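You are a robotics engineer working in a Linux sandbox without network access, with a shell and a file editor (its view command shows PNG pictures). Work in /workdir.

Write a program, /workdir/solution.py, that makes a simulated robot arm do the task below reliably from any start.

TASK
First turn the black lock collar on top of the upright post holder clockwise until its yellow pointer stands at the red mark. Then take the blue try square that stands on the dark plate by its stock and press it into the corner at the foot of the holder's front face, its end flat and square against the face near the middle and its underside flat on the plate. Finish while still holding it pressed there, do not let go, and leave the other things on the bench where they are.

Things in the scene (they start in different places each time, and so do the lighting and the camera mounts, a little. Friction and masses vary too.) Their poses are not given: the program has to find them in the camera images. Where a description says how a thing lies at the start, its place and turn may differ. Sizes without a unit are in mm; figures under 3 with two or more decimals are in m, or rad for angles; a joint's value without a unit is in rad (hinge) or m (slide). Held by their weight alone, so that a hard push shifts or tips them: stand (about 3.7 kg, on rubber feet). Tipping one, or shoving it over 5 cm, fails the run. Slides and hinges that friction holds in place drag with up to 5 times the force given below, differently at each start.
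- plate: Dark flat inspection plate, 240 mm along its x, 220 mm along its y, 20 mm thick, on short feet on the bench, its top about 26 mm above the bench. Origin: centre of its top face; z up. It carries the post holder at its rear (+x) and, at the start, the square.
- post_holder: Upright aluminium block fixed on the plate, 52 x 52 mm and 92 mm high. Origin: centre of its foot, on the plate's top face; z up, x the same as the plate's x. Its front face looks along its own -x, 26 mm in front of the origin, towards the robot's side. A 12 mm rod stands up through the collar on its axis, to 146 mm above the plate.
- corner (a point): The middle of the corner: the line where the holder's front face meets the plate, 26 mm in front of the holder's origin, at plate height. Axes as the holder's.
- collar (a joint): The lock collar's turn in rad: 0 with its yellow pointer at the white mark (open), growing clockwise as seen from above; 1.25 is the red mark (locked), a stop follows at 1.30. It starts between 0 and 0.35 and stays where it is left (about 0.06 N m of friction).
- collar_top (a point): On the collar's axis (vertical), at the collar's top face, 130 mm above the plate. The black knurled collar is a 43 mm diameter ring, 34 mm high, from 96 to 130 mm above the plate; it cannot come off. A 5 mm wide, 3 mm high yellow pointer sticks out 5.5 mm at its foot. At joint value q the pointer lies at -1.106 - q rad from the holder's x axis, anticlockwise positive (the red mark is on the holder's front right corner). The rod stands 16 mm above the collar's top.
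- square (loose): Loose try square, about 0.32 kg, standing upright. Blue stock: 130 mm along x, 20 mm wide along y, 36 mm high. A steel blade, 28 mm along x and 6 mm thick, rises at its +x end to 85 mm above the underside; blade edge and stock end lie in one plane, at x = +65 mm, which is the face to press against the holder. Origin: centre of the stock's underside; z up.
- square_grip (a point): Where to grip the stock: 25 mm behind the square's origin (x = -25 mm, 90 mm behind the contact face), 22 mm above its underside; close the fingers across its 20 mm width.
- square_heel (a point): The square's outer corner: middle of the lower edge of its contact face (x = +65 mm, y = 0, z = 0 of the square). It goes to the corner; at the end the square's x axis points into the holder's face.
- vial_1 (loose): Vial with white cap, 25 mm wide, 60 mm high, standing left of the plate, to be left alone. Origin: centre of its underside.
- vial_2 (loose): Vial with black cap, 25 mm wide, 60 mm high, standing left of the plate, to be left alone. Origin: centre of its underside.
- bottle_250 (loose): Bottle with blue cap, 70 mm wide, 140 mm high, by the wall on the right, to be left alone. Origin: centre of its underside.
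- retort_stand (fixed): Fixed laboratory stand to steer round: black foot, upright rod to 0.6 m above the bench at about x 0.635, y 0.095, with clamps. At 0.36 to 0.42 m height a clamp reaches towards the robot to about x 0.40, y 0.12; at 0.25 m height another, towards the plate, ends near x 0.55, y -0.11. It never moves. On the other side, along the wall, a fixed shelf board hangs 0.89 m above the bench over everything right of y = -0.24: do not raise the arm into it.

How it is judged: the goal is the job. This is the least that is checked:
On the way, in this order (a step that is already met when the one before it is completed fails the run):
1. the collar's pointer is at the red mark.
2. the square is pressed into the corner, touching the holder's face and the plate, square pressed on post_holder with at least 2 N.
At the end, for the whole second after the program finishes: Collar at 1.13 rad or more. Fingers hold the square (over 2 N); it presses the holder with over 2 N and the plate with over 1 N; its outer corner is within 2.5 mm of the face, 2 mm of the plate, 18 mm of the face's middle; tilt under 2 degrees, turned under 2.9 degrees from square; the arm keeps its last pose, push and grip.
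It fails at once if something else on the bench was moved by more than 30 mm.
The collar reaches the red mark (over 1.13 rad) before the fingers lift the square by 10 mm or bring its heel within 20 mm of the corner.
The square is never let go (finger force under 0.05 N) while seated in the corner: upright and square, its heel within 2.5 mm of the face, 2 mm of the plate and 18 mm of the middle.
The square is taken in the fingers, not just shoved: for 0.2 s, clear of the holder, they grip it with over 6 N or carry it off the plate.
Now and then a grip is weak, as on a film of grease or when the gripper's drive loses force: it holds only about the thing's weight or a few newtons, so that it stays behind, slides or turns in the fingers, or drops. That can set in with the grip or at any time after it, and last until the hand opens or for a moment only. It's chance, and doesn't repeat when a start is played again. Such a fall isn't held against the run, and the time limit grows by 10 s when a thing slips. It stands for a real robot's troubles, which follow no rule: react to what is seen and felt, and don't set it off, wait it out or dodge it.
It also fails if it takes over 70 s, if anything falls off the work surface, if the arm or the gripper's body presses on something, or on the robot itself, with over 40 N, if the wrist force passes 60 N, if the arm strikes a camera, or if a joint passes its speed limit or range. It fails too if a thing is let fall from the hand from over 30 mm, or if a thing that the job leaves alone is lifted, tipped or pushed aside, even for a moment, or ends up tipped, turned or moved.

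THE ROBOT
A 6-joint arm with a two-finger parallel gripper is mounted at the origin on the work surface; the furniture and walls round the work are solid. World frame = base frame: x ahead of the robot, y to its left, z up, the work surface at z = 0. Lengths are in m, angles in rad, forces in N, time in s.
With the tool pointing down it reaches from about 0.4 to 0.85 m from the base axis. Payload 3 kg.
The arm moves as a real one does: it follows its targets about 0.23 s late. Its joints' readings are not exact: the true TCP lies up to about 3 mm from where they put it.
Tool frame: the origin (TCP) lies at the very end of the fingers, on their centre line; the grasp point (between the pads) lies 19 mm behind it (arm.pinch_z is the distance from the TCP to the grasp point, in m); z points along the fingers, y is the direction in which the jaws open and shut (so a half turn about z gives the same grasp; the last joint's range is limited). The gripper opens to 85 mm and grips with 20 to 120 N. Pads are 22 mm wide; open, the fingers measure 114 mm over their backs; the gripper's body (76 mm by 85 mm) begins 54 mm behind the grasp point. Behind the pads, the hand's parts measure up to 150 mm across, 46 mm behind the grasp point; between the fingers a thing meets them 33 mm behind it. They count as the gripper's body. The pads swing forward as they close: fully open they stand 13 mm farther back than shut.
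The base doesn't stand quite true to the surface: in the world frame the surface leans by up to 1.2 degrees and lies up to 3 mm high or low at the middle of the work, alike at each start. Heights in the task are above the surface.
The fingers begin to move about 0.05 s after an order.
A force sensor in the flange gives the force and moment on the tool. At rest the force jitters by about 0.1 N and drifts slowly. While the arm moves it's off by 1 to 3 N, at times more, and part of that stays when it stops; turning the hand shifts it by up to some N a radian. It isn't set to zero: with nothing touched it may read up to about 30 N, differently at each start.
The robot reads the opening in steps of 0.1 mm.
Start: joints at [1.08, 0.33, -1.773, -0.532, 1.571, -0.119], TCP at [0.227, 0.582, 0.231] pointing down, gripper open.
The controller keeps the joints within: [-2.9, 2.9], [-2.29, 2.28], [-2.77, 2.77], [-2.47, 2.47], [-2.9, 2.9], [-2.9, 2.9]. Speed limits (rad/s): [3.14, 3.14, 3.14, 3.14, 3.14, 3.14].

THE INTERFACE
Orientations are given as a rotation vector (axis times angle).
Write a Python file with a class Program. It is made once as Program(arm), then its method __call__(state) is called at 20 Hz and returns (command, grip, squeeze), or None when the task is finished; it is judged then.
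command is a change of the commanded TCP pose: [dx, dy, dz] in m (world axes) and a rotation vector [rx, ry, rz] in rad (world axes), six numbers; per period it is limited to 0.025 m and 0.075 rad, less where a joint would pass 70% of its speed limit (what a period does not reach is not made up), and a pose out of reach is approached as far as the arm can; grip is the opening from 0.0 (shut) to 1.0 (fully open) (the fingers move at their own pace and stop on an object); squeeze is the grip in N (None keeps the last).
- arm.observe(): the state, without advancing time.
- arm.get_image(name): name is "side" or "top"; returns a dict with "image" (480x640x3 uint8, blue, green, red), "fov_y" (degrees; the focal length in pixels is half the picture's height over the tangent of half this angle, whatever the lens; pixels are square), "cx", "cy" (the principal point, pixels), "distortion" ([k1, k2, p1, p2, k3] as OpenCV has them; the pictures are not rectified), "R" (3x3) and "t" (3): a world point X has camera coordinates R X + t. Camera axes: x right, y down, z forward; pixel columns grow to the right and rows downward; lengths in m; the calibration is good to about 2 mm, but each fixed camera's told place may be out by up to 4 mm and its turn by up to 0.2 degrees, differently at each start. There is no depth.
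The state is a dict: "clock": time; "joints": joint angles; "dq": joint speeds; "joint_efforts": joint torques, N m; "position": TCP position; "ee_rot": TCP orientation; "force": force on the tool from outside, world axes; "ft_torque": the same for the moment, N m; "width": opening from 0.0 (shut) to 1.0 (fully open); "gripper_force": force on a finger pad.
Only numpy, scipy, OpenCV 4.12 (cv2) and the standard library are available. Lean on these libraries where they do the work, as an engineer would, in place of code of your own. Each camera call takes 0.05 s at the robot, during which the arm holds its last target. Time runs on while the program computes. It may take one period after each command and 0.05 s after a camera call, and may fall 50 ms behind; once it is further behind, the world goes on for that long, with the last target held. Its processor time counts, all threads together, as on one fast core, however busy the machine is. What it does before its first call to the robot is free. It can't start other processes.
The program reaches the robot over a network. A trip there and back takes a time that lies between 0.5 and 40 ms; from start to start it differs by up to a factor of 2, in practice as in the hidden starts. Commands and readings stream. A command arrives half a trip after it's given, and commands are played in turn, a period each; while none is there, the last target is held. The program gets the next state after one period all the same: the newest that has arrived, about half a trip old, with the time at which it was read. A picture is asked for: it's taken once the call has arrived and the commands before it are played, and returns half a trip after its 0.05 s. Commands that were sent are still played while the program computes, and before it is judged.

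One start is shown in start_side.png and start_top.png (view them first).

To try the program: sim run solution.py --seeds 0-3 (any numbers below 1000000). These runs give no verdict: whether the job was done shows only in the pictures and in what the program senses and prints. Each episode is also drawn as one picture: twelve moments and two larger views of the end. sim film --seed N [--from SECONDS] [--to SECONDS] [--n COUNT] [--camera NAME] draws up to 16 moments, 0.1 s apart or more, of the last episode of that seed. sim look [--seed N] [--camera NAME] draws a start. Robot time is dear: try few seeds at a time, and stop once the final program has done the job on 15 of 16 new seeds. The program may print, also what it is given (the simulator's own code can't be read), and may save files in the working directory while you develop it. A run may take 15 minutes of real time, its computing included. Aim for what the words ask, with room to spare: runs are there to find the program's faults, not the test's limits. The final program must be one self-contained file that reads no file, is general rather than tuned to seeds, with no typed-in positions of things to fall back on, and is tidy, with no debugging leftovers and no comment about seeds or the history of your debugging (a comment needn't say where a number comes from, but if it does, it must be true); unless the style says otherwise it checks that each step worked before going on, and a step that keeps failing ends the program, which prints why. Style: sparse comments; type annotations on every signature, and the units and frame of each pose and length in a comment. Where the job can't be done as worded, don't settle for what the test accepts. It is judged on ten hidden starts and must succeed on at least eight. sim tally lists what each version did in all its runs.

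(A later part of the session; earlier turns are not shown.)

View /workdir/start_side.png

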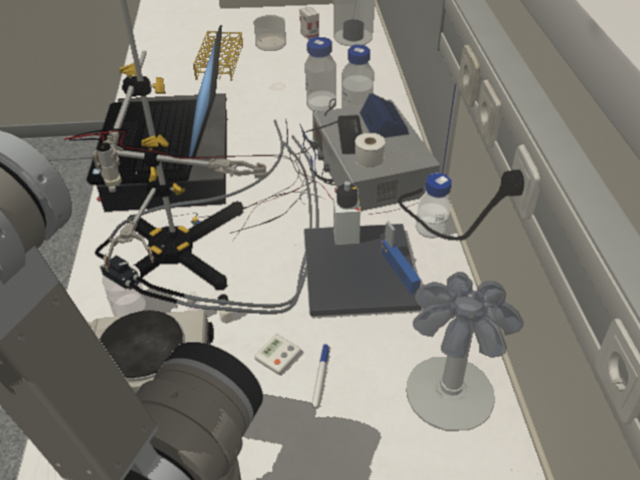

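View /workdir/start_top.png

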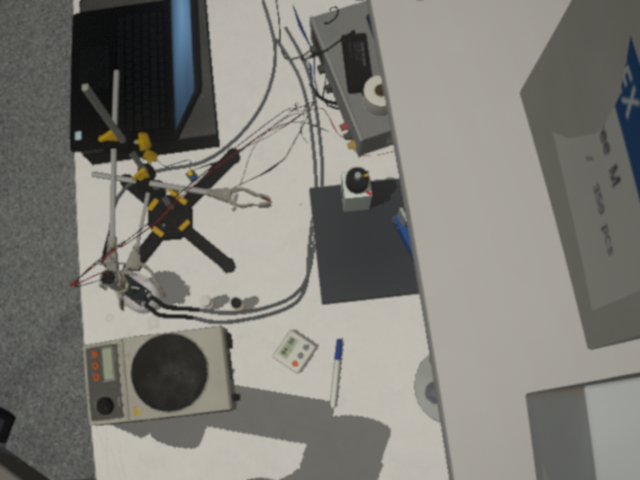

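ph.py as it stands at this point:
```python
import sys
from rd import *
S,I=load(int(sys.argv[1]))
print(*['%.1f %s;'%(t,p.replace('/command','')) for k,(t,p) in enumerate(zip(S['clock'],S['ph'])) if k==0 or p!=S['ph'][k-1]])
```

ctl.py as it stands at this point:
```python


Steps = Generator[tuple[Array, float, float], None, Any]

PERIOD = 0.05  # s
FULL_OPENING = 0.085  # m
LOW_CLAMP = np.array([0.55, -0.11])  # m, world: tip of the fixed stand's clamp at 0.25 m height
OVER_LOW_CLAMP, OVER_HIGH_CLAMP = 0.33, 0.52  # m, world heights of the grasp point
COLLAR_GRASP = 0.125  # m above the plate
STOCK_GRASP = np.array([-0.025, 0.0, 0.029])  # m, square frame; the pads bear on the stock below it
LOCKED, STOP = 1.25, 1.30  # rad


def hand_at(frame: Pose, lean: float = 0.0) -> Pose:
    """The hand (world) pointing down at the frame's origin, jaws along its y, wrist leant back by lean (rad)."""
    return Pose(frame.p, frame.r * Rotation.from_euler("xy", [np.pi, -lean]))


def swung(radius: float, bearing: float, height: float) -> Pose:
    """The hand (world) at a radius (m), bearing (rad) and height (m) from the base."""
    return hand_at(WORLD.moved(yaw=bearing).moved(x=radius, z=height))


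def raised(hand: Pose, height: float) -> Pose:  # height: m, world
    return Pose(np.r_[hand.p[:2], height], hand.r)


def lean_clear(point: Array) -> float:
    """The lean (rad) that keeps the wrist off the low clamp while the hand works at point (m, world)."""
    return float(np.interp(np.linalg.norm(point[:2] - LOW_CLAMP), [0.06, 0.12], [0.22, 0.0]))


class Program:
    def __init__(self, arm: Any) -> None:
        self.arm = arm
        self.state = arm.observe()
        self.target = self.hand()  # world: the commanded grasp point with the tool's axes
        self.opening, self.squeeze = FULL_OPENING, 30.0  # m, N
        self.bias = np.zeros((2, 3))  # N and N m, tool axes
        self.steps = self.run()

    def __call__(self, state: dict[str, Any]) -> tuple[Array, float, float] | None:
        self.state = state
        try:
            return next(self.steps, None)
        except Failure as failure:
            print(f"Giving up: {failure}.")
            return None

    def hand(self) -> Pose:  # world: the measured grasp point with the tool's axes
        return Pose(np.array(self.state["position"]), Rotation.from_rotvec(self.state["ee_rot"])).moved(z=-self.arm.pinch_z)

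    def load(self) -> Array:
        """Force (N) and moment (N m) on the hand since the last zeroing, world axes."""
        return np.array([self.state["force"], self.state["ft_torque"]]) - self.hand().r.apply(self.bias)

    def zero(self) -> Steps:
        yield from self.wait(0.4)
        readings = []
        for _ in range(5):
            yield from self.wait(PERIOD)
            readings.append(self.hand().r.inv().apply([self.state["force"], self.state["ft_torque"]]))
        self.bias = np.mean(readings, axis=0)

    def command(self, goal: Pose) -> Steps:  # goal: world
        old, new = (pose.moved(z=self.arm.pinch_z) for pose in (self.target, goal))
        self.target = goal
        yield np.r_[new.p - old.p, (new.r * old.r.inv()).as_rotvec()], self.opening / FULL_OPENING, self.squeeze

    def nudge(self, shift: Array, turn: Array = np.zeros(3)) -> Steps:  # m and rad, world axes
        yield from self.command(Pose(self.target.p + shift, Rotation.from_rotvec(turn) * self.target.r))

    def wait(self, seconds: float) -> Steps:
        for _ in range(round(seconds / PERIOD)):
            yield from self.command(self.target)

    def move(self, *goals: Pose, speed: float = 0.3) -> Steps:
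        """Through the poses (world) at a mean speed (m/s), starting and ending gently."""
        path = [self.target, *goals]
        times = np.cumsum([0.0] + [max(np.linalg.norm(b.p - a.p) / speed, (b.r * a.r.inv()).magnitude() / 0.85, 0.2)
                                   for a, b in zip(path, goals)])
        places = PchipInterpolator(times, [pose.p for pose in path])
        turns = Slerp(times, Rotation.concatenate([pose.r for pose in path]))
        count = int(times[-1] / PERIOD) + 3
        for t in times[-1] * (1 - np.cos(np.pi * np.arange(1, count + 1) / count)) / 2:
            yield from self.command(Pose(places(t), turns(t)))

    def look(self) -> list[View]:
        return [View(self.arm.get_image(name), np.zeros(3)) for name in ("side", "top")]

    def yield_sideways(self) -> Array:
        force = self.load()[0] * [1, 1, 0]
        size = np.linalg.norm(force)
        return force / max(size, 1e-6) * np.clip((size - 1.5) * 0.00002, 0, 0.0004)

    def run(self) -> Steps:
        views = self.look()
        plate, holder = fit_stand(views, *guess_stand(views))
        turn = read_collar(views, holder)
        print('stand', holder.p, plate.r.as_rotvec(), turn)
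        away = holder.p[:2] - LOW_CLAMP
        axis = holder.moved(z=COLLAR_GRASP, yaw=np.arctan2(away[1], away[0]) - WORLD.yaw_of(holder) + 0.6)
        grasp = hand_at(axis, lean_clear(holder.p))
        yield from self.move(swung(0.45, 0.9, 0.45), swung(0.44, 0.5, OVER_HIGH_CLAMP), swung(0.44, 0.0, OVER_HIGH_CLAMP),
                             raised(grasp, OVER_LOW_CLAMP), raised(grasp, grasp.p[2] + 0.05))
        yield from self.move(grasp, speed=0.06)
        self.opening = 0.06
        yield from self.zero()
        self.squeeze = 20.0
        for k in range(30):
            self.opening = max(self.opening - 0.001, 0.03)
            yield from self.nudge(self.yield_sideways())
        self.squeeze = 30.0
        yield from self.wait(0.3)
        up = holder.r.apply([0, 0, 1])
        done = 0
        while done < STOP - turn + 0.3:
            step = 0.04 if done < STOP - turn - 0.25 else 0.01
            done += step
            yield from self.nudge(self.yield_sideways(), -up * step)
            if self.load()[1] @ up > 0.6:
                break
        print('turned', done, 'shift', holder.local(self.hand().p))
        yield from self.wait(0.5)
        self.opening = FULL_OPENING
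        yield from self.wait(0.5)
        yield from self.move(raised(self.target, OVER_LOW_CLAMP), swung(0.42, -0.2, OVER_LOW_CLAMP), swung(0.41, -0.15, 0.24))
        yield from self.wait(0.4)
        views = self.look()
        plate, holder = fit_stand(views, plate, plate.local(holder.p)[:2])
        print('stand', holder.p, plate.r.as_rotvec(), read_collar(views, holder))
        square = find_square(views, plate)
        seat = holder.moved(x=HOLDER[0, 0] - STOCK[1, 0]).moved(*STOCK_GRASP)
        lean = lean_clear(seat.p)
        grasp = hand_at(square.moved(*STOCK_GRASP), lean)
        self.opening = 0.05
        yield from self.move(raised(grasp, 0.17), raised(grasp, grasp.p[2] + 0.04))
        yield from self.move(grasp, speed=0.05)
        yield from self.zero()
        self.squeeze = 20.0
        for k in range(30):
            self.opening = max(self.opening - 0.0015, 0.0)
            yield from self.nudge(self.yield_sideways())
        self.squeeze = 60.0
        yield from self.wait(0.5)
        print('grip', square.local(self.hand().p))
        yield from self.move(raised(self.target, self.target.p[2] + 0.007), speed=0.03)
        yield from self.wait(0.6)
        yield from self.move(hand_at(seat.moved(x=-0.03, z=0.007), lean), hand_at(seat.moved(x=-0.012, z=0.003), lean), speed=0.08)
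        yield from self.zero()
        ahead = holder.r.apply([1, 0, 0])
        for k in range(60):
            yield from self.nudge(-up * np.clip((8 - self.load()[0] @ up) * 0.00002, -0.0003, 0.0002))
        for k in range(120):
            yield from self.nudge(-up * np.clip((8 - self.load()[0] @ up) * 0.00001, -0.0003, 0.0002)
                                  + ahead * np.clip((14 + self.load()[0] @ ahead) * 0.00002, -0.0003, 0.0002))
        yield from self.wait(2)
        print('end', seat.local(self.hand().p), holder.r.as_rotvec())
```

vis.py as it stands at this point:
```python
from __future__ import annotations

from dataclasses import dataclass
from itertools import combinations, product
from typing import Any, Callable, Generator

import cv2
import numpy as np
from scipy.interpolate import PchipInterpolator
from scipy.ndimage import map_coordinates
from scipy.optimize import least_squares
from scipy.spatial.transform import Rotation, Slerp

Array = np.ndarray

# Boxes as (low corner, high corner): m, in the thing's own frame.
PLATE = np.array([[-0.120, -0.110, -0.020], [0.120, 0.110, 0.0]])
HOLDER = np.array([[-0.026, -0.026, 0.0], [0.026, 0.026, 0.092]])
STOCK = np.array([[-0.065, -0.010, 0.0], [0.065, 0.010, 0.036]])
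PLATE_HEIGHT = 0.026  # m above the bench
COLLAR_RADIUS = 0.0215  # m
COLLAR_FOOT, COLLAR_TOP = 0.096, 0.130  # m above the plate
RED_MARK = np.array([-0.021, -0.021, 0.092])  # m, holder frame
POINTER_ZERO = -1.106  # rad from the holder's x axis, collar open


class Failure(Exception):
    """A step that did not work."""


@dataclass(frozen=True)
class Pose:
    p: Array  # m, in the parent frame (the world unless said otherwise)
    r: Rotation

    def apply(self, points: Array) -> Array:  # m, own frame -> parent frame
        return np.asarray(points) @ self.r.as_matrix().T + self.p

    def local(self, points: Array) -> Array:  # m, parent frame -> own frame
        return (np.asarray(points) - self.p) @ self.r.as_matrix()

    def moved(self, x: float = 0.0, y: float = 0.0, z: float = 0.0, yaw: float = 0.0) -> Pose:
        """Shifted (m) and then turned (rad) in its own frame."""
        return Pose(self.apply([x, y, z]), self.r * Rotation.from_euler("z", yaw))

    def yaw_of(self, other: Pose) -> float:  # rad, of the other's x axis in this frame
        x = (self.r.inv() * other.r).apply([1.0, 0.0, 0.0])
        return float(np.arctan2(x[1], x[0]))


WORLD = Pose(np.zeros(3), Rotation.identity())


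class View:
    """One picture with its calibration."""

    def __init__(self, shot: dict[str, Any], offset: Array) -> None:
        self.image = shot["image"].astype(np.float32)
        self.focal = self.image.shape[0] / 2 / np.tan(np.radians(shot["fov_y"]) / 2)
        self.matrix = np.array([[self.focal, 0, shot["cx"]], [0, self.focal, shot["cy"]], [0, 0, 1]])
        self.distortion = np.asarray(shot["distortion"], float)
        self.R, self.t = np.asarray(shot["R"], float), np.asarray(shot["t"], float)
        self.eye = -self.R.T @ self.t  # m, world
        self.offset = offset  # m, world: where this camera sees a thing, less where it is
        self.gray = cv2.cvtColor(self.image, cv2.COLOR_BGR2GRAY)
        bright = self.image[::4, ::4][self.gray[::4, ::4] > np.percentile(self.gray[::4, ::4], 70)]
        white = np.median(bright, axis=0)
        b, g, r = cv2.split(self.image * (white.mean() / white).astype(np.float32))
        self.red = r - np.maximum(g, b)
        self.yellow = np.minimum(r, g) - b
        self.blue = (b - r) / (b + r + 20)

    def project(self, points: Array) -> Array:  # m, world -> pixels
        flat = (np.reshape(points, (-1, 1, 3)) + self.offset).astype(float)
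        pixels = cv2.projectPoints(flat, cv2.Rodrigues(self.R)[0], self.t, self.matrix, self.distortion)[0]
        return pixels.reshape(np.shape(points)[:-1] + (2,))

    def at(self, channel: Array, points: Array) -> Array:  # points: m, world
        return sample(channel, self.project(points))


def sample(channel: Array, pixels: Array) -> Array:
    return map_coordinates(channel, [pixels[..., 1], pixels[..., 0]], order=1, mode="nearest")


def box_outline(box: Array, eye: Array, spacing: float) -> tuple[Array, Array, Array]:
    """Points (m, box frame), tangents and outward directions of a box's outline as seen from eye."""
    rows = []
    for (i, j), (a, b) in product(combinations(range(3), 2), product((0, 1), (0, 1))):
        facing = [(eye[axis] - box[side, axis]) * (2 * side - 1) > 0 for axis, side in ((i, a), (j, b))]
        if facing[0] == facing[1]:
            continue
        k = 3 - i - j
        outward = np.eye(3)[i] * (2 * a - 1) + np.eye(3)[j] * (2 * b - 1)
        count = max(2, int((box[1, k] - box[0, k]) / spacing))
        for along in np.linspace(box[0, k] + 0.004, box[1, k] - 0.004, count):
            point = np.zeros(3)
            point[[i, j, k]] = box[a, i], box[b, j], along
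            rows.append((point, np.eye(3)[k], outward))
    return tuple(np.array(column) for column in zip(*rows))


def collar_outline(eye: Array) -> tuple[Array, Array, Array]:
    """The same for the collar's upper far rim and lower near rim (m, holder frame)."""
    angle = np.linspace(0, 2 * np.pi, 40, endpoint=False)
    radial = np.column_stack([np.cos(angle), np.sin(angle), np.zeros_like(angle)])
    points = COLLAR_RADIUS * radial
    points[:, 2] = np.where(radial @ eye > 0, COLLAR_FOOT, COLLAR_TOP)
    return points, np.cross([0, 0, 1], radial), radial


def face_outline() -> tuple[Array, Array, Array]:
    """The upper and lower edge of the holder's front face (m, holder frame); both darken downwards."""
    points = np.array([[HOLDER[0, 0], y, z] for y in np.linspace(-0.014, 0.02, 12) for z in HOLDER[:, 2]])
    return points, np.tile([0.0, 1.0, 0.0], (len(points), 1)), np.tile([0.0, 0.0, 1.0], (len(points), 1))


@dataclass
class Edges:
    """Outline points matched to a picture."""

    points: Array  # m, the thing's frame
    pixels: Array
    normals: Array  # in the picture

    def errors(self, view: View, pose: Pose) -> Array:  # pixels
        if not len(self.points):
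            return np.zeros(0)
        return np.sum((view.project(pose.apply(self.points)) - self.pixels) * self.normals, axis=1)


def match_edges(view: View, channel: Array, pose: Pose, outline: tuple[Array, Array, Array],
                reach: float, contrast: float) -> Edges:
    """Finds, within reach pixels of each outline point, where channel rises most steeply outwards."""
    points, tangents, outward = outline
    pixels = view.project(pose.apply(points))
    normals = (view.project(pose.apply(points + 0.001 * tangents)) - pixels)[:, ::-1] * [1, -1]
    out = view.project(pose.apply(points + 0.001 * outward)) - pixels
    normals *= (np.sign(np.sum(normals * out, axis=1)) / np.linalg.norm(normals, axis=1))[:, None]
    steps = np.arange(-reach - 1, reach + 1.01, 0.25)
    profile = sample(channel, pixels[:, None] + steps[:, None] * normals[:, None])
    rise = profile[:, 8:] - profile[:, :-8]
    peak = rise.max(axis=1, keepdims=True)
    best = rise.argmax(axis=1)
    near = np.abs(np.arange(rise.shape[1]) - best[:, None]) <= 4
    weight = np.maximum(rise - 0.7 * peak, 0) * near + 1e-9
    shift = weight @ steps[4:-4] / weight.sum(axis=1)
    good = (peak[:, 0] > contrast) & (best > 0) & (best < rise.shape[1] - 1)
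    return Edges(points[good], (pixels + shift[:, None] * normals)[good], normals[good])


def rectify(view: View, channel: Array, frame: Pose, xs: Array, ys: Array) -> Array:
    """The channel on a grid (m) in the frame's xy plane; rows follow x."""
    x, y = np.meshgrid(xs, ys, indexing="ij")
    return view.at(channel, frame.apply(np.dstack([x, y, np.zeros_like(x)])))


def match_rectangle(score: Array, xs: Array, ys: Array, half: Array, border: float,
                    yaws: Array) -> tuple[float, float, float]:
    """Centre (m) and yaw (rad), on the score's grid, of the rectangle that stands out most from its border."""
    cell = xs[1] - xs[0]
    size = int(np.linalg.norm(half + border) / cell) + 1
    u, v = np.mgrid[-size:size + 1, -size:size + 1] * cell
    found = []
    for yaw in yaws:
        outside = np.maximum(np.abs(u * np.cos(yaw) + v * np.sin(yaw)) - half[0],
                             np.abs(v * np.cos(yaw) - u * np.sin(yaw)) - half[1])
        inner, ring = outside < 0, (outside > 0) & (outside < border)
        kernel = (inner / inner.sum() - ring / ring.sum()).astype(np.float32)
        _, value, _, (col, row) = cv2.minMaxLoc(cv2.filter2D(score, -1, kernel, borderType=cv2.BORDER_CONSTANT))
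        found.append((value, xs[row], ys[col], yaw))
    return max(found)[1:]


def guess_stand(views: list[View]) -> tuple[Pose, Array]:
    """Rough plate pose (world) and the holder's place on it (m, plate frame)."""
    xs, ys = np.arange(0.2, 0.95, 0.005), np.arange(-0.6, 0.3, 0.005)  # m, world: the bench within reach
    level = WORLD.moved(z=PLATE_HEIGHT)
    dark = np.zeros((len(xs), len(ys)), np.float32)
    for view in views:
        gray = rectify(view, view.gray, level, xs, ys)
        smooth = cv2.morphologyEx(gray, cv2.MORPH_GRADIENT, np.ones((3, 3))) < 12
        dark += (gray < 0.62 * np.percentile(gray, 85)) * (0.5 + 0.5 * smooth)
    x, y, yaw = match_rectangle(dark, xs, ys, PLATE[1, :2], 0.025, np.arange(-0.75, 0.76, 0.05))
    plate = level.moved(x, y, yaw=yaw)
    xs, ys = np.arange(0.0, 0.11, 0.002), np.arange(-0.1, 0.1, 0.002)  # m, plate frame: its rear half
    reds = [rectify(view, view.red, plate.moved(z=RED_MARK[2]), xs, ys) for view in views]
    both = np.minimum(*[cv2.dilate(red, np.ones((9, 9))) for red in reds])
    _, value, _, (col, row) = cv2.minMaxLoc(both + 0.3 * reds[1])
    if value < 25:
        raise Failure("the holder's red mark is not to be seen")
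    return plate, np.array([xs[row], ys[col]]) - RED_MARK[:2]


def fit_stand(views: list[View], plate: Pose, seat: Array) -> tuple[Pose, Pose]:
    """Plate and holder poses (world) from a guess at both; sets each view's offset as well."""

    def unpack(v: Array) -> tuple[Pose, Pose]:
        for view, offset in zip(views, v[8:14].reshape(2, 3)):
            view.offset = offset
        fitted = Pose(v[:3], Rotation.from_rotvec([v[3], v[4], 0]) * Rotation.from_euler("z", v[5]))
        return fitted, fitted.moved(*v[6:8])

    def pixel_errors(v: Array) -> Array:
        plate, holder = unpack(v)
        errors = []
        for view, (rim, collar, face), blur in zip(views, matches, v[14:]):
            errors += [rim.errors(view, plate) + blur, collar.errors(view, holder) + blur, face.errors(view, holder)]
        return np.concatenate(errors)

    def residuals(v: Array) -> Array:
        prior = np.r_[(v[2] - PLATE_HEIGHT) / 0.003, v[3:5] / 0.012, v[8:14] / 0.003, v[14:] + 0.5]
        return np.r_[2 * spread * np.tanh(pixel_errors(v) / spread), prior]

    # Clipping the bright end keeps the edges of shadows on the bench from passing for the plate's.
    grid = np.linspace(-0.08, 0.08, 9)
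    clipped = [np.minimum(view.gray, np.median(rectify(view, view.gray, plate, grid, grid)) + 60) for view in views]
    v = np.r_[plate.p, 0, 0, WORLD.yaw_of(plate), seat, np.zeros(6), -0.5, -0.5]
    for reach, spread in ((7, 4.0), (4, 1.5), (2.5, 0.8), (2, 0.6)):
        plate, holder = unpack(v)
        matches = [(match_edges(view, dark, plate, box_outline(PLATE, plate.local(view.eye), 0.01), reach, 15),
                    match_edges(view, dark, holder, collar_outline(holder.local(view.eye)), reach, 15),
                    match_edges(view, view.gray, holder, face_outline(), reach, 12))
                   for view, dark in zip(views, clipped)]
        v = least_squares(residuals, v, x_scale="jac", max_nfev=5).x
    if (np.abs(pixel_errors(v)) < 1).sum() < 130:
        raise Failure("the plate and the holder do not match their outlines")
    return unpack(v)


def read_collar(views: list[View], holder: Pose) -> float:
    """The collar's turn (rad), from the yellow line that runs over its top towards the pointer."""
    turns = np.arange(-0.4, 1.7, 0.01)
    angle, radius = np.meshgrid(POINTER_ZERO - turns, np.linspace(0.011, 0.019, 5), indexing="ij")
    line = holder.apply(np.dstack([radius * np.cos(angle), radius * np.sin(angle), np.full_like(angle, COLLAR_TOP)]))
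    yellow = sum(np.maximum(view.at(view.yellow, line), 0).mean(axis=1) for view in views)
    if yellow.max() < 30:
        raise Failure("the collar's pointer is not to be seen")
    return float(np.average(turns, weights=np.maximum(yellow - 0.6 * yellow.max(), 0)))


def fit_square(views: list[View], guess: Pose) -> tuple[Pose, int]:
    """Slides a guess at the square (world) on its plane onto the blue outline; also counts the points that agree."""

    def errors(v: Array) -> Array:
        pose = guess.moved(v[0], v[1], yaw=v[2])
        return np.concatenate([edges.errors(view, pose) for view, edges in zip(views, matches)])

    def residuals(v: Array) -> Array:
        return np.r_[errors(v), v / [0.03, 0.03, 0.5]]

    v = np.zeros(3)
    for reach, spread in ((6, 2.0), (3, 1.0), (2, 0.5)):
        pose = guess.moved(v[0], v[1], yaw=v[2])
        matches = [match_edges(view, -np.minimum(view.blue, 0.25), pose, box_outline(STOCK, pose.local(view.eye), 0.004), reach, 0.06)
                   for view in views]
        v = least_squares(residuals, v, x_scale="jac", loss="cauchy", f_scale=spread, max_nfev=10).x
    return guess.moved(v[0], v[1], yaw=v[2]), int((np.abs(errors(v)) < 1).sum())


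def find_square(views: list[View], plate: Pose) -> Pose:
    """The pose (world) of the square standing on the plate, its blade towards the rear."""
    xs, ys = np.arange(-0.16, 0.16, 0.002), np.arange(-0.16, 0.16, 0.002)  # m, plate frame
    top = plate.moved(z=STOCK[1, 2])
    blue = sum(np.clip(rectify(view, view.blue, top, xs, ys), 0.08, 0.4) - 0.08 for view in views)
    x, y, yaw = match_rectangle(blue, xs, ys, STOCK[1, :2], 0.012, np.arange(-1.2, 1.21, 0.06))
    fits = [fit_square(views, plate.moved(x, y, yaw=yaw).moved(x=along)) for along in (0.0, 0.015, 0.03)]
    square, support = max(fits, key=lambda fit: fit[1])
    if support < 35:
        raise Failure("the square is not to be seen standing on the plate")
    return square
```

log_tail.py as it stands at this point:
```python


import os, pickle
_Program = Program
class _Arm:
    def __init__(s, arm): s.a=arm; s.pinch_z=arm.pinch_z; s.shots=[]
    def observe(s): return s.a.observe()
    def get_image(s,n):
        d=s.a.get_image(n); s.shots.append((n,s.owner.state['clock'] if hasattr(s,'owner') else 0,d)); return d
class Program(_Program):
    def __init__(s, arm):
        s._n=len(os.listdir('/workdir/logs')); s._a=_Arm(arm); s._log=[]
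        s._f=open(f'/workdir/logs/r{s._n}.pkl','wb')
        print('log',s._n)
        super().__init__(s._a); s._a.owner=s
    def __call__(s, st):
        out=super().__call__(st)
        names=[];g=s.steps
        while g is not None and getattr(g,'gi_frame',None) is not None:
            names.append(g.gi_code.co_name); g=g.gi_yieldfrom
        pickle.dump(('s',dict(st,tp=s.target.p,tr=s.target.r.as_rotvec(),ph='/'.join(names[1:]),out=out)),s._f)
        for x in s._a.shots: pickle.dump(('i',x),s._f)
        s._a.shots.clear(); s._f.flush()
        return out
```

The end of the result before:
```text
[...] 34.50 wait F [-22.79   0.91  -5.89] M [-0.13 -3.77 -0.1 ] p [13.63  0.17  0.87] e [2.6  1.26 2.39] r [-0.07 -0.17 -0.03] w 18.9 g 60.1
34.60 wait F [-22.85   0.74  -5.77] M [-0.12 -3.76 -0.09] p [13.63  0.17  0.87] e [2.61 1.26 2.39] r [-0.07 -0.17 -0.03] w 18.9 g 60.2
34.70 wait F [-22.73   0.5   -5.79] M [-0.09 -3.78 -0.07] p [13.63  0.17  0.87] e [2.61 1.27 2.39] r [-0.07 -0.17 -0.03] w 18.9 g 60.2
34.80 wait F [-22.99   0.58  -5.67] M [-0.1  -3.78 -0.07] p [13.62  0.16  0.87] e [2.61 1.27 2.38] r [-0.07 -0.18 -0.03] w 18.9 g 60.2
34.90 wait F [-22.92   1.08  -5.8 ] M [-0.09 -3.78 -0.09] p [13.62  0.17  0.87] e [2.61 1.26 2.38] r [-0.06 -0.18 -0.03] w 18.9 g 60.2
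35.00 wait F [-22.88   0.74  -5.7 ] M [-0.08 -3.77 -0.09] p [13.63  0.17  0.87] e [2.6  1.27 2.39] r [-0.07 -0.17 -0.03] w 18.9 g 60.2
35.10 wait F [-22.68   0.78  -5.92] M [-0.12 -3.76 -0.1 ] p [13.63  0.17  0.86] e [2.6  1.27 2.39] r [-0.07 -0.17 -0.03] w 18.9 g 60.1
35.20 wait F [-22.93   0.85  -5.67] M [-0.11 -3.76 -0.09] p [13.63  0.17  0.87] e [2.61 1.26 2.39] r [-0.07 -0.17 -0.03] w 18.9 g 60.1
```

```bash
cd /workdir; cat > ctl.py <<'E'


Steps = Generator[tuple[Array, float, float], None, Any]

PERIOD = 0.05  # s
ATTEMPTS = 3
FULL_OPENING = 0.085  # m
SENSOR_BEHIND = 0.18  # m from the grasp point to the force sensor, along the tool
LOW_CLAMP = np.array([0.55, -0.11])  # m, world: tip of the fixed stand's clamp at 0.25 m height
OVER_LOW_CLAMP, OVER_HIGH_CLAMP = 0.33, 0.52  # m, world: heights at which the grasp point may pass
COLLAR_GRASP = 0.125  # m above the plate
STOCK_GRASP = np.array([-0.025, 0.0, 0.029])  # m, square frame; the pads bear on the stock from here down
LOCKED, STOP = 1.25, 1.30  # rad of collar turn
STOP_MOMENT = 0.42  # N m, more than the collar's friction
PUSH, DOWN = 11.0, 9.0  # N, on the holder's face and on the plate


def hand_at(frame: Pose, lean: float = 0.0) -> Pose:
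    """The hand (world) pointing down at the frame's origin, jaws along its y, wrist leant back by lean (rad)."""
    return Pose(frame.p, frame.r * Rotation.from_euler("xy", [np.pi, -lean]))


def swung(radius: float, bearing: float, height: float) -> Pose:
    """The hand (world) at a radius (m), bearing (rad) and height (m) from the base."""
    return hand_at(WORLD.moved(yaw=bearing).moved(x=radius, z=height))


def raised(hand: Pose, height: float) -> Pose:  # world; height in m
    return Pose(np.r_[hand.p[:2], height], hand.r)


def lean_clear(point: Array) -> float:
    """The lean (rad) that keeps the wrist off the low clamp while the hand works at point (m, world)."""
    return float(np.interp(np.linalg.norm(point[:2] - LOW_CLAMP), [0.055, 0.095], [0.18, 0.0]))


class Robot:
    """Motion and touch. Poses are the hand's: the grasp point with the tool's axes, in the world frame."""

    def __init__(self, arm: Any) -> None:
        self.arm = arm
        self.state = arm.observe()
        self.target = self.hand()
        self.opening, self.squeeze = FULL_OPENING, 20.0  # m, N
        self.bias = self.raw_load()  # N and N m, tool axes

    def hand(self) -> Pose:
        tcp = Pose(np.array(self.state["position"]), Rotation.from_rotvec(self.state["ee_rot"]))
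        return tcp.moved(z=-self.arm.pinch_z)

    def width(self) -> float:  # m
        return self.state["width"] * FULL_OPENING

    def raw_load(self) -> Array:  # N and N m, tool axes
        return self.hand().r.inv().apply([self.state["force"], self.state["ft_torque"]])

    def load(self) -> tuple[Array, Array]:
        """Force (N) and moment about the grasp point (N m) since the last zeroing, world axes."""
        force, moment = self.raw_load() - self.bias
        return tuple(self.hand().r.apply([force, moment + np.cross([0, 0, -SENSOR_BEHIND], force)]))

    def zero(self) -> Steps:
        readings = []
        for _ in range(4):
            yield from self.wait(PERIOD)
            readings.append(self.raw_load())
        self.bias = np.mean(readings, axis=0)

    def command(self, goal: Pose) -> Steps:
        old, new = (pose.moved(z=self.arm.pinch_z) for pose in (self.target, goal))
        self.target = goal
        yield np.r_[new.p - old.p, (new.r * old.r.inv()).as_rotvec()], self.opening / FULL_OPENING, self.squeeze

    def nudge(self, shift: Array = np.zeros(3), turn: Array = np.zeros(3)) -> Steps:  # m and rad, world axes
        yield from self.command(Pose(self.target.p + shift, Rotation.from_rotvec(turn) * self.target.r))

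    def wait(self, seconds: float) -> Steps:
        for _ in range(round(seconds / PERIOD)):
            yield from self.command(self.target)

    def guard(self, limit: float) -> Steps:
        """Brings the target back to the hand and fails if the force is over the limit (N)."""
        force = np.linalg.norm(self.load()[0])
        if force > limit:
            yield from self.move(self.hand(), speed=0.8, limit=np.inf)
            raise Failure(f"the hand met {force:.0f} N of resistance")

    def move(self, *goals: Pose, speed: float = 0.3, limit: float = 25.0) -> Steps:
        """Through the poses at a mean speed (m/s), starting and ending gently, guarded by a force limit (N)."""
        path = [self.target, *goals]
        legs = [max(np.linalg.norm(b.p - a.p) / speed, (b.r * a.r.inv()).magnitude() / 0.85, PERIOD)
                for a, b in zip(path, goals)]
        times = np.cumsum([0.0, *legs])
        places = PchipInterpolator(times, [pose.p for pose in path])
        turns = Slerp(times, Rotation.concatenate([pose.r for pose in path]))
        count = int(times[-1] / PERIOD) + 2
        for t in times[-1] * (1 - np.cos(np.pi * np.arange(1, count + 1) / count)) / 2:
            yield from self.command(Pose(places(t), turns(t)))
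            yield from self.guard(limit)

    def centre_on(self, point: Array) -> Steps:
        """Steers the measured hand over a nearby point (m, world); joint friction stops plain moves short."""
        for _ in range(40):
            error = (point - self.hand().p) * [1, 1, 0]
            if np.linalg.norm(error) < 0.0005:
                break
            yield from self.nudge(error / np.linalg.norm(error) * min(0.05 * np.linalg.norm(error) + 5e-5, 0.0003))

    def close(self, step: float, force: float) -> Steps:
        """Closes by step (m) each period until the pads feel the force (N)."""
        self.opening = self.width()
        while self.state["gripper_force"] < force and self.opening > 0:
            self.opening = max(self.opening - step, 0.0)
            yield from self.wait(PERIOD)

    def grip(self, squeeze: float, width: float) -> Steps:
        """Grips with squeeze (N) a thing that should be width (m) across."""
        self.squeeze = squeeze
        yield from self.close(0.0015, 1.0)
        self.opening = 0.0
        yield from self.wait(0.3)
        self.check_grip(width)

    def check_grip(self, width: float) -> None:  # width: m
        if abs(self.width() - width) > 0.003 or self.state["gripper_force"] < 0.4 * self.squeeze:
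            raise Failure(f"bad grip, {self.state['gripper_force']:.0f} N at {1000 * self.width():.0f} mm")

    def open(self, width: float) -> Steps:  # width: m
        self.opening = width
        yield from self.wait(0.15 + abs(width - self.width()) / 0.14)


class Program(Robot):
    def __init__(self, arm: Any) -> None:
        super().__init__(arm)
        self.views: list[View] = []
        self.plate = self.holder = WORLD  # world, as last seen
        self.correction = np.zeros(3)  # m, world: where the hand feels things, less where they are seen
        self.steps = self.run()

    def __call__(self, state: dict[str, Any]) -> tuple[Array, float, float] | None:
        self.state = state
        try:
            return next(self.steps, None)
        except Failure as failure:
            print(f"Giving up: {failure}.")
            return None

    def run(self) -> Steps:
        self.survey()
        yield from self.move(swung(0.45, 0.9, 0.45), swung(0.44, 0.5, OVER_HIGH_CLAMP), swung(0.44, 0.0, OVER_HIGH_CLAMP),
                             raised(self.collar_hand(0.0), OVER_LOW_CLAMP))
        yield from self.attempt("locking the collar", self.lock_collar)
        yield from self.attempt("seating the square", self.seat_square)

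    def attempt(self, name: str, step: Callable[[], Steps]) -> Steps:
        for left in reversed(range(ATTEMPTS)):
            try:
                return (yield from step())
            except Failure as failure:
                if not left:
                    raise Failure(f"{name} keeps failing: {failure}") from failure
                print(f"{self.state['clock']:.1f} s, {name} again: {failure}.")
            yield from self.stand_back()

    def survey(self) -> None:
        first = not self.views
        self.views = [View(self.arm.get_image(name)) for name in ("side", "top")]
        guess = guess_stand(self.views) if first else (self.plate, self.plate.local(self.holder.p)[:2])
        self.plate, self.holder = fit_stand(self.views, *guess)

    def stand_back(self) -> Steps:
        """Lets go, moves out of both cameras' way and looks again."""
        clear = swung(0.42, -0.12, OVER_LOW_CLAMP)
        if np.linalg.norm(self.target.p - clear.p) > 0.01:
            yield from self.open(max(self.opening, self.width() + 0.015 * (self.opening == 0)))
            yield from self.zero()
            yield from self.move(raised(self.target, OVER_LOW_CLAMP), clear, limit=40.0)
            yield from self.wait(0.3)
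        self.survey()

    def felt(self, seen: Pose) -> Pose:  # world
        return Pose(seen.p + self.correction, seen.r)

    def collar_hand(self, yaw: float) -> Pose:
        """The hand (world) round the collar, yaw (rad) from where its narrow side faces the low clamp."""
        x, y = self.holder.p[:2] - LOW_CLAMP
        axis = self.felt(self.holder).moved(z=COLLAR_GRASP, yaw=np.arctan2(y, x) - WORLD.yaw_of(self.holder) + yaw)
        return hand_at(axis, lean_clear(axis.p))

    def lock_collar(self) -> Steps:
        around = self.collar_hand(-0.5)
        self.opening = FULL_OPENING
        yield from self.move(raised(around, OVER_LOW_CLAMP), raised(around, around.p[2] + 0.055))
        yield from self.move(around, speed=0.07)
        touches = []
        for yaw in (-0.5, 0.6):
            self.opening = 0.066
            yield from self.move(self.collar_hand(yaw))
            touches.append((yield from self.touch_collar()))
        directions, distances = (np.array(column) for column in zip(*touches))
        self.correction[:2] = np.linalg.solve(directions[:, :2], distances - directions @ self.holder.apply([0, 0, COLLAR_GRASP]))
        print('corr', self.correction*1e3)
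        for _ in range(2):
            at_stop = yield from self.twist_collar()
            if at_stop:
                break
            print(f"{self.state['clock']:.1f} s, the collar's stop was not felt.")
        yield from self.stand_back()
        turn = read_collar(self.views, self.holder)
        print('turn', turn, self.holder.p, np.degrees(self.holder.r.as_rotvec()))
        if turn < LOCKED - 0.08:
            raise Failure(f"the pointer stands at {turn:.2f} rad")

    def touch_collar(self) -> Steps:
        """Closes until a pad touches. Returns the jaws' direction and the collar axis's place along it (m, world)."""
        yield from self.wait(0.3)
        yield from self.zero()
        self.squeeze = 20.0
        yield from self.close(0.001, 0.5)
        hand, gap = self.hand(), self.width() / 2 - COLLAR_RADIUS
        if gap < -0.002:
            raise Failure("the collar is not between the fingers")
        jaws = hand.r.apply([0, 1, 0])
        side = np.sign(self.load()[0] @ jaws)
        yield from self.open(self.width() + 0.008)
        return jaws, hand.p @ jaws + side * max(gap + 0.0002, 0.0)

    def twist_collar(self) -> Steps:
        """Turns the collar to its stop and from there back to the mark. Returns whether the stop was felt."""
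        start, up = self.collar_hand(0.6), self.holder.r.apply([0, 0, 1])
        yield from self.move(Pose(self.target.p, start.r))
        yield from self.centre_on(start.p)
        yield from self.zero()
        yield from self.grip(25.0, 2 * COLLAR_RADIUS)
        at_stop = False
        for _ in range(62):
            yield from self.nudge(turn=-0.025 * up)
            yield from self.guard(45.0)
            at_stop = self.load()[1] @ up > STOP_MOMENT
            if at_stop:
                yield from self.wait(0.4)
                yield from self.nudge(turn=(STOP - LOCKED + 0.01) * up)
                yield from self.wait(0.45)
                break
        yield from self.open(0.066)
        return at_stop

    def seat_square(self) -> Steps:
        square = self.felt(find_square(self.views, self.plate))
        seat = self.felt(self.holder).moved(x=HOLDER[0, 0] - STOCK[1, 0]).moved(*STOCK_GRASP)
        lean = max(lean_clear(seat.p), lean_clear(square.apply(STOCK_GRASP)))
        grasp = hand_at(square.moved(*STOCK_GRASP), lean)
        self.opening = 0.048
        yield from self.move(raised(grasp, OVER_LOW_CLAMP), raised(grasp, grasp.p[2] + 0.04))
        yield from self.move(grasp, speed=0.05)
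        yield from self.wait(0.3)
        yield from self.zero()
        yield from self.grip(30.0, 2 * STOCK[1, 1])
        # From here on, seat is where the hand will be once the square, as it is held, sits in the corner.
        held = square.local(self.hand().p) - STOCK_GRASP
        seat = seat.moved(x=held[0], z=held[2])
        try:
            yield from self.carry(seat, lean)
            yield from self.press(seat)
        except Failure:
            yield from self.put_down(seat)
            raise

    def carry(self, seat: Pose, lean: float) -> Steps:
        """Takes the square, just off the plate, to a little short of the seat (world)."""
        yield from self.move(raised(self.target, self.hand().p[2] + 0.007), speed=0.03)
        yield from self.wait(0.45)
        print('weight', self.load())
        if -self.load()[0][2] < 1.2:
            raise Failure("the square stayed on the plate")
        short = seat.moved(x=-0.025, z=0.006)
        beside = short.moved(y=short.local(self.target.p)[1])
        yield from self.move(hand_at(beside, lean), hand_at(short, lean), speed=0.07, limit=14.0)
        yield from self.move(hand_at(seat.moved(x=-0.016, z=0.004), lean), speed=0.03, limit=14.0)
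        yield from self.wait(0.3)
        yield from self.zero()

    def press(self, seat: Pose) -> Steps:
        """Slides the square down and forwards to the seat (world) until both contacts hold their force.

        The target only ever advances: on reversing, joint friction makes the force jump.
        """
        steady = 0.0
        for _ in range(round(14 / PERIOD)):
            self.check_grip(2 * STOCK[1, 1])
            yield from self.guard(45.0)
            force, moment = seat.r.inv().apply(self.load())
            push, down = -force[0], force[2]
            ahead, _, height = seat.local(self.hand().p)
            if ahead > 0.006 or height < -0.0035:
                raise Failure("the square slides in the fingers")
            steady = steady + PERIOD if push > PUSH - 1.5 and down > DOWN - 1.5 else 0.0
            if steady > 0.6:
                break
            forwards = 0.001 if push > 3 + 0.3 * down else np.clip(-1.2 * ahead - 0.001, 0.0012, 0.005)
            if push > PUSH or (down < 4 and ahead > -0.003):
                forwards = 0.0
            downwards = np.clip(1.5 * height, 0.0012, 0.0025) if down < 2 else 0.0008 * (down < DOWN)
            yield from self.nudge(seat.r.apply([forwards, 0, -downwards]) * PERIOD * (steady == 0))
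        else:
            raise Failure("the contact forces do not build up")
        # A tilted square bears only on its blade's top or its stock's tail, which shows in the moment about the heel.
        heel = np.array([STOCK[1, 0], 0, 0]) - STOCK_GRASP
        pitch = (moment - np.cross(heel, force))[1]
        print('pressed', force, moment, seat.local(self.hand().p)*1e3, 'pitch', pitch, -0.085 * push, 0.13 * down, np.degrees((seat.r.inv()*self.hand().r*Rotation.from_euler('x',np.pi)).as_rotvec()))
        if not -0.06 * push < pitch < 0.115 * down:
            raise Failure("the square does not sit flat")

    def put_down(self, seat: Pose) -> Steps:
        """Stands the square on the plate, well out of the seat (world), ready to be let go."""
        x, y, z = seat.local(self.hand().p)
        if x > -0.02 and abs(y) < 0.02:
            # The pads push it sideways even when they have too little friction to pull it back.
            for way in ([x - 0.02, y, max(z, 0) + 0.003], [x - 0.03, -0.035, max(z, 0) + 0.003]):
                yield from self.move(Pose(seat.apply(way), self.target.r), speed=0.04, limit=50.0)
        for _ in range(40):
            if self.load()[0][2] > 3 or seat.local(self.hand().p)[2] < 0.001:
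                break
            yield from self.nudge(np.array([0, 0, -0.0003]))
E
python3 - <<'E'
s=open('vis.py').read()
s=s.replace("shot: dict[str, Any], offset: Array)","shot: dict[str, Any])").replace("self.offset = offset ","self.offset = np.zeros(3) ")
open('vis.py','w').write(s)
s=open('log_tail.py').read()
s=s.replace("        out=super().__call__(st)\n","""        out=super().__call__(st) if not hasattr(s,'_h') else None
        if out is None:
            s._h=getattr(s,'_h',0)+1; s.state=st
            if s._h in (1,22): print('hold',st['clock'],s.holder.r.inv().apply(s.load()[0]).round(1),st['gripper_force'])
            if s._h<22: out=(np.zeros(6),s.opening/FULL_OPENING,None)
""").replace("import os, pickle","import os, pickle\nnp.set_printoptions(precision=3,suppress=True,linewidth=200)")
open('log_tail.py','w').write(s)
E
cat vis.py ctl.py log_tail.py > dev.py; sim run dev.py --seeds 0-0; python3 ph.py 2
```

```text
seed 0: ran (36.99 s, 0.97 s of it while the program computed)
  peaks (forces smoothed over 0.04 s; joint_speed as a share of its limit): {'wrist_N': 26.81, 'joint_speed': 0.44}
  printed:
    log 2
    corr [-1.694 -2.897  0.   ]
    turn 1.2809557159812197 [ 0.615 -0.251  0.025] [  0.83   -0.371 -19.674]
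    weight (array([-1.272, -0.141, -4.448]), array([ 0.017, -0.097,  0.024]))
    pressed [-16.984  -0.157  24.158] [-0.019 -0.068  0.006] [ 0.588  0.01  -0.293] pitch 1.613593714894657 -1.4436651119776032 3.1405913172717517 [-0.066 -0.122 -0.002]
    hold 34.625 [-17.   -0.2  24.2] 32.72052884101868
    hold 35.675 [-16.9  -0.4  24.3] 32.72855043411255
seed 0 drawn, picture: /workdir/pics/film_19_0.png
1 run
0.0 move; 4.5 attempt/lock_collar/move; 6.6 attempt/lock_collar/touch_collar/wait; 6.9 attempt/lock_collar/touch_collar/zero/wait; 7.1 attempt/lock_collar/touch_collar/close/wait; 8.2 attempt/lock_collar/touch_collar/open/wait; 8.4 attempt/lock_collar/move; 9.7 attempt/lock_collar/touch_collar/wait; 10.0 attempt/lock_collar/touch_collar/zero/wait; 10.2 attempt/lock_collar/touch_collar/close/wait; 11.2 attempt/lock_collar/touch_collar/open/wait; 11.4 attempt/lock_collar/twist_collar/move; 11.5 attempt/lock_collar/twist_collar/centre_on/nudge; 12.7 attempt/lock_collar/twist_collar/zero/wait; 12.9 attempt/lock_collar/twist_collar/grip/close/wait; 13.4 attempt/lock_collar/twist_collar/grip/wait; 13.7 attempt/lock_collar/twist_collar/nudge; 16.2 attempt/lock_collar/twist_collar/wait; 16.6 attempt/lock_collar/twist_collar/nudge; 16.6 attempt/lock_collar/twist_collar/wait; 17.1 attempt/lock_collar/twist_collar/open/wait; 17.4 attempt/lock_collar/stand_back/open/wait; 17.5 attempt/lock_collar/stand_back/zero/wait; 17.7 attempt/lock_collar/stand_back/move; 20.3 attempt/lock_collar/stand_back/wait; 20.6 attempt/seat_square/move; 23.8 attempt/seat_square/wait; 24.1 attempt/seat_square/zero/wait; 24.3 attempt/seat_square/grip/close/wait; 25.3 attempt/seat_square/grip/wait; 25.6 attempt/seat_square/carry/move; 25.9 attempt/seat_square/carry/wait; 26.3 attempt/seat_square/carry/move; 28.4 attempt/seat_square/carry/wait; 28.7 attempt/seat_square/carry/zero/wait; 28.9 attempt/seat_square/press/nudge; 34.6 ;
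```

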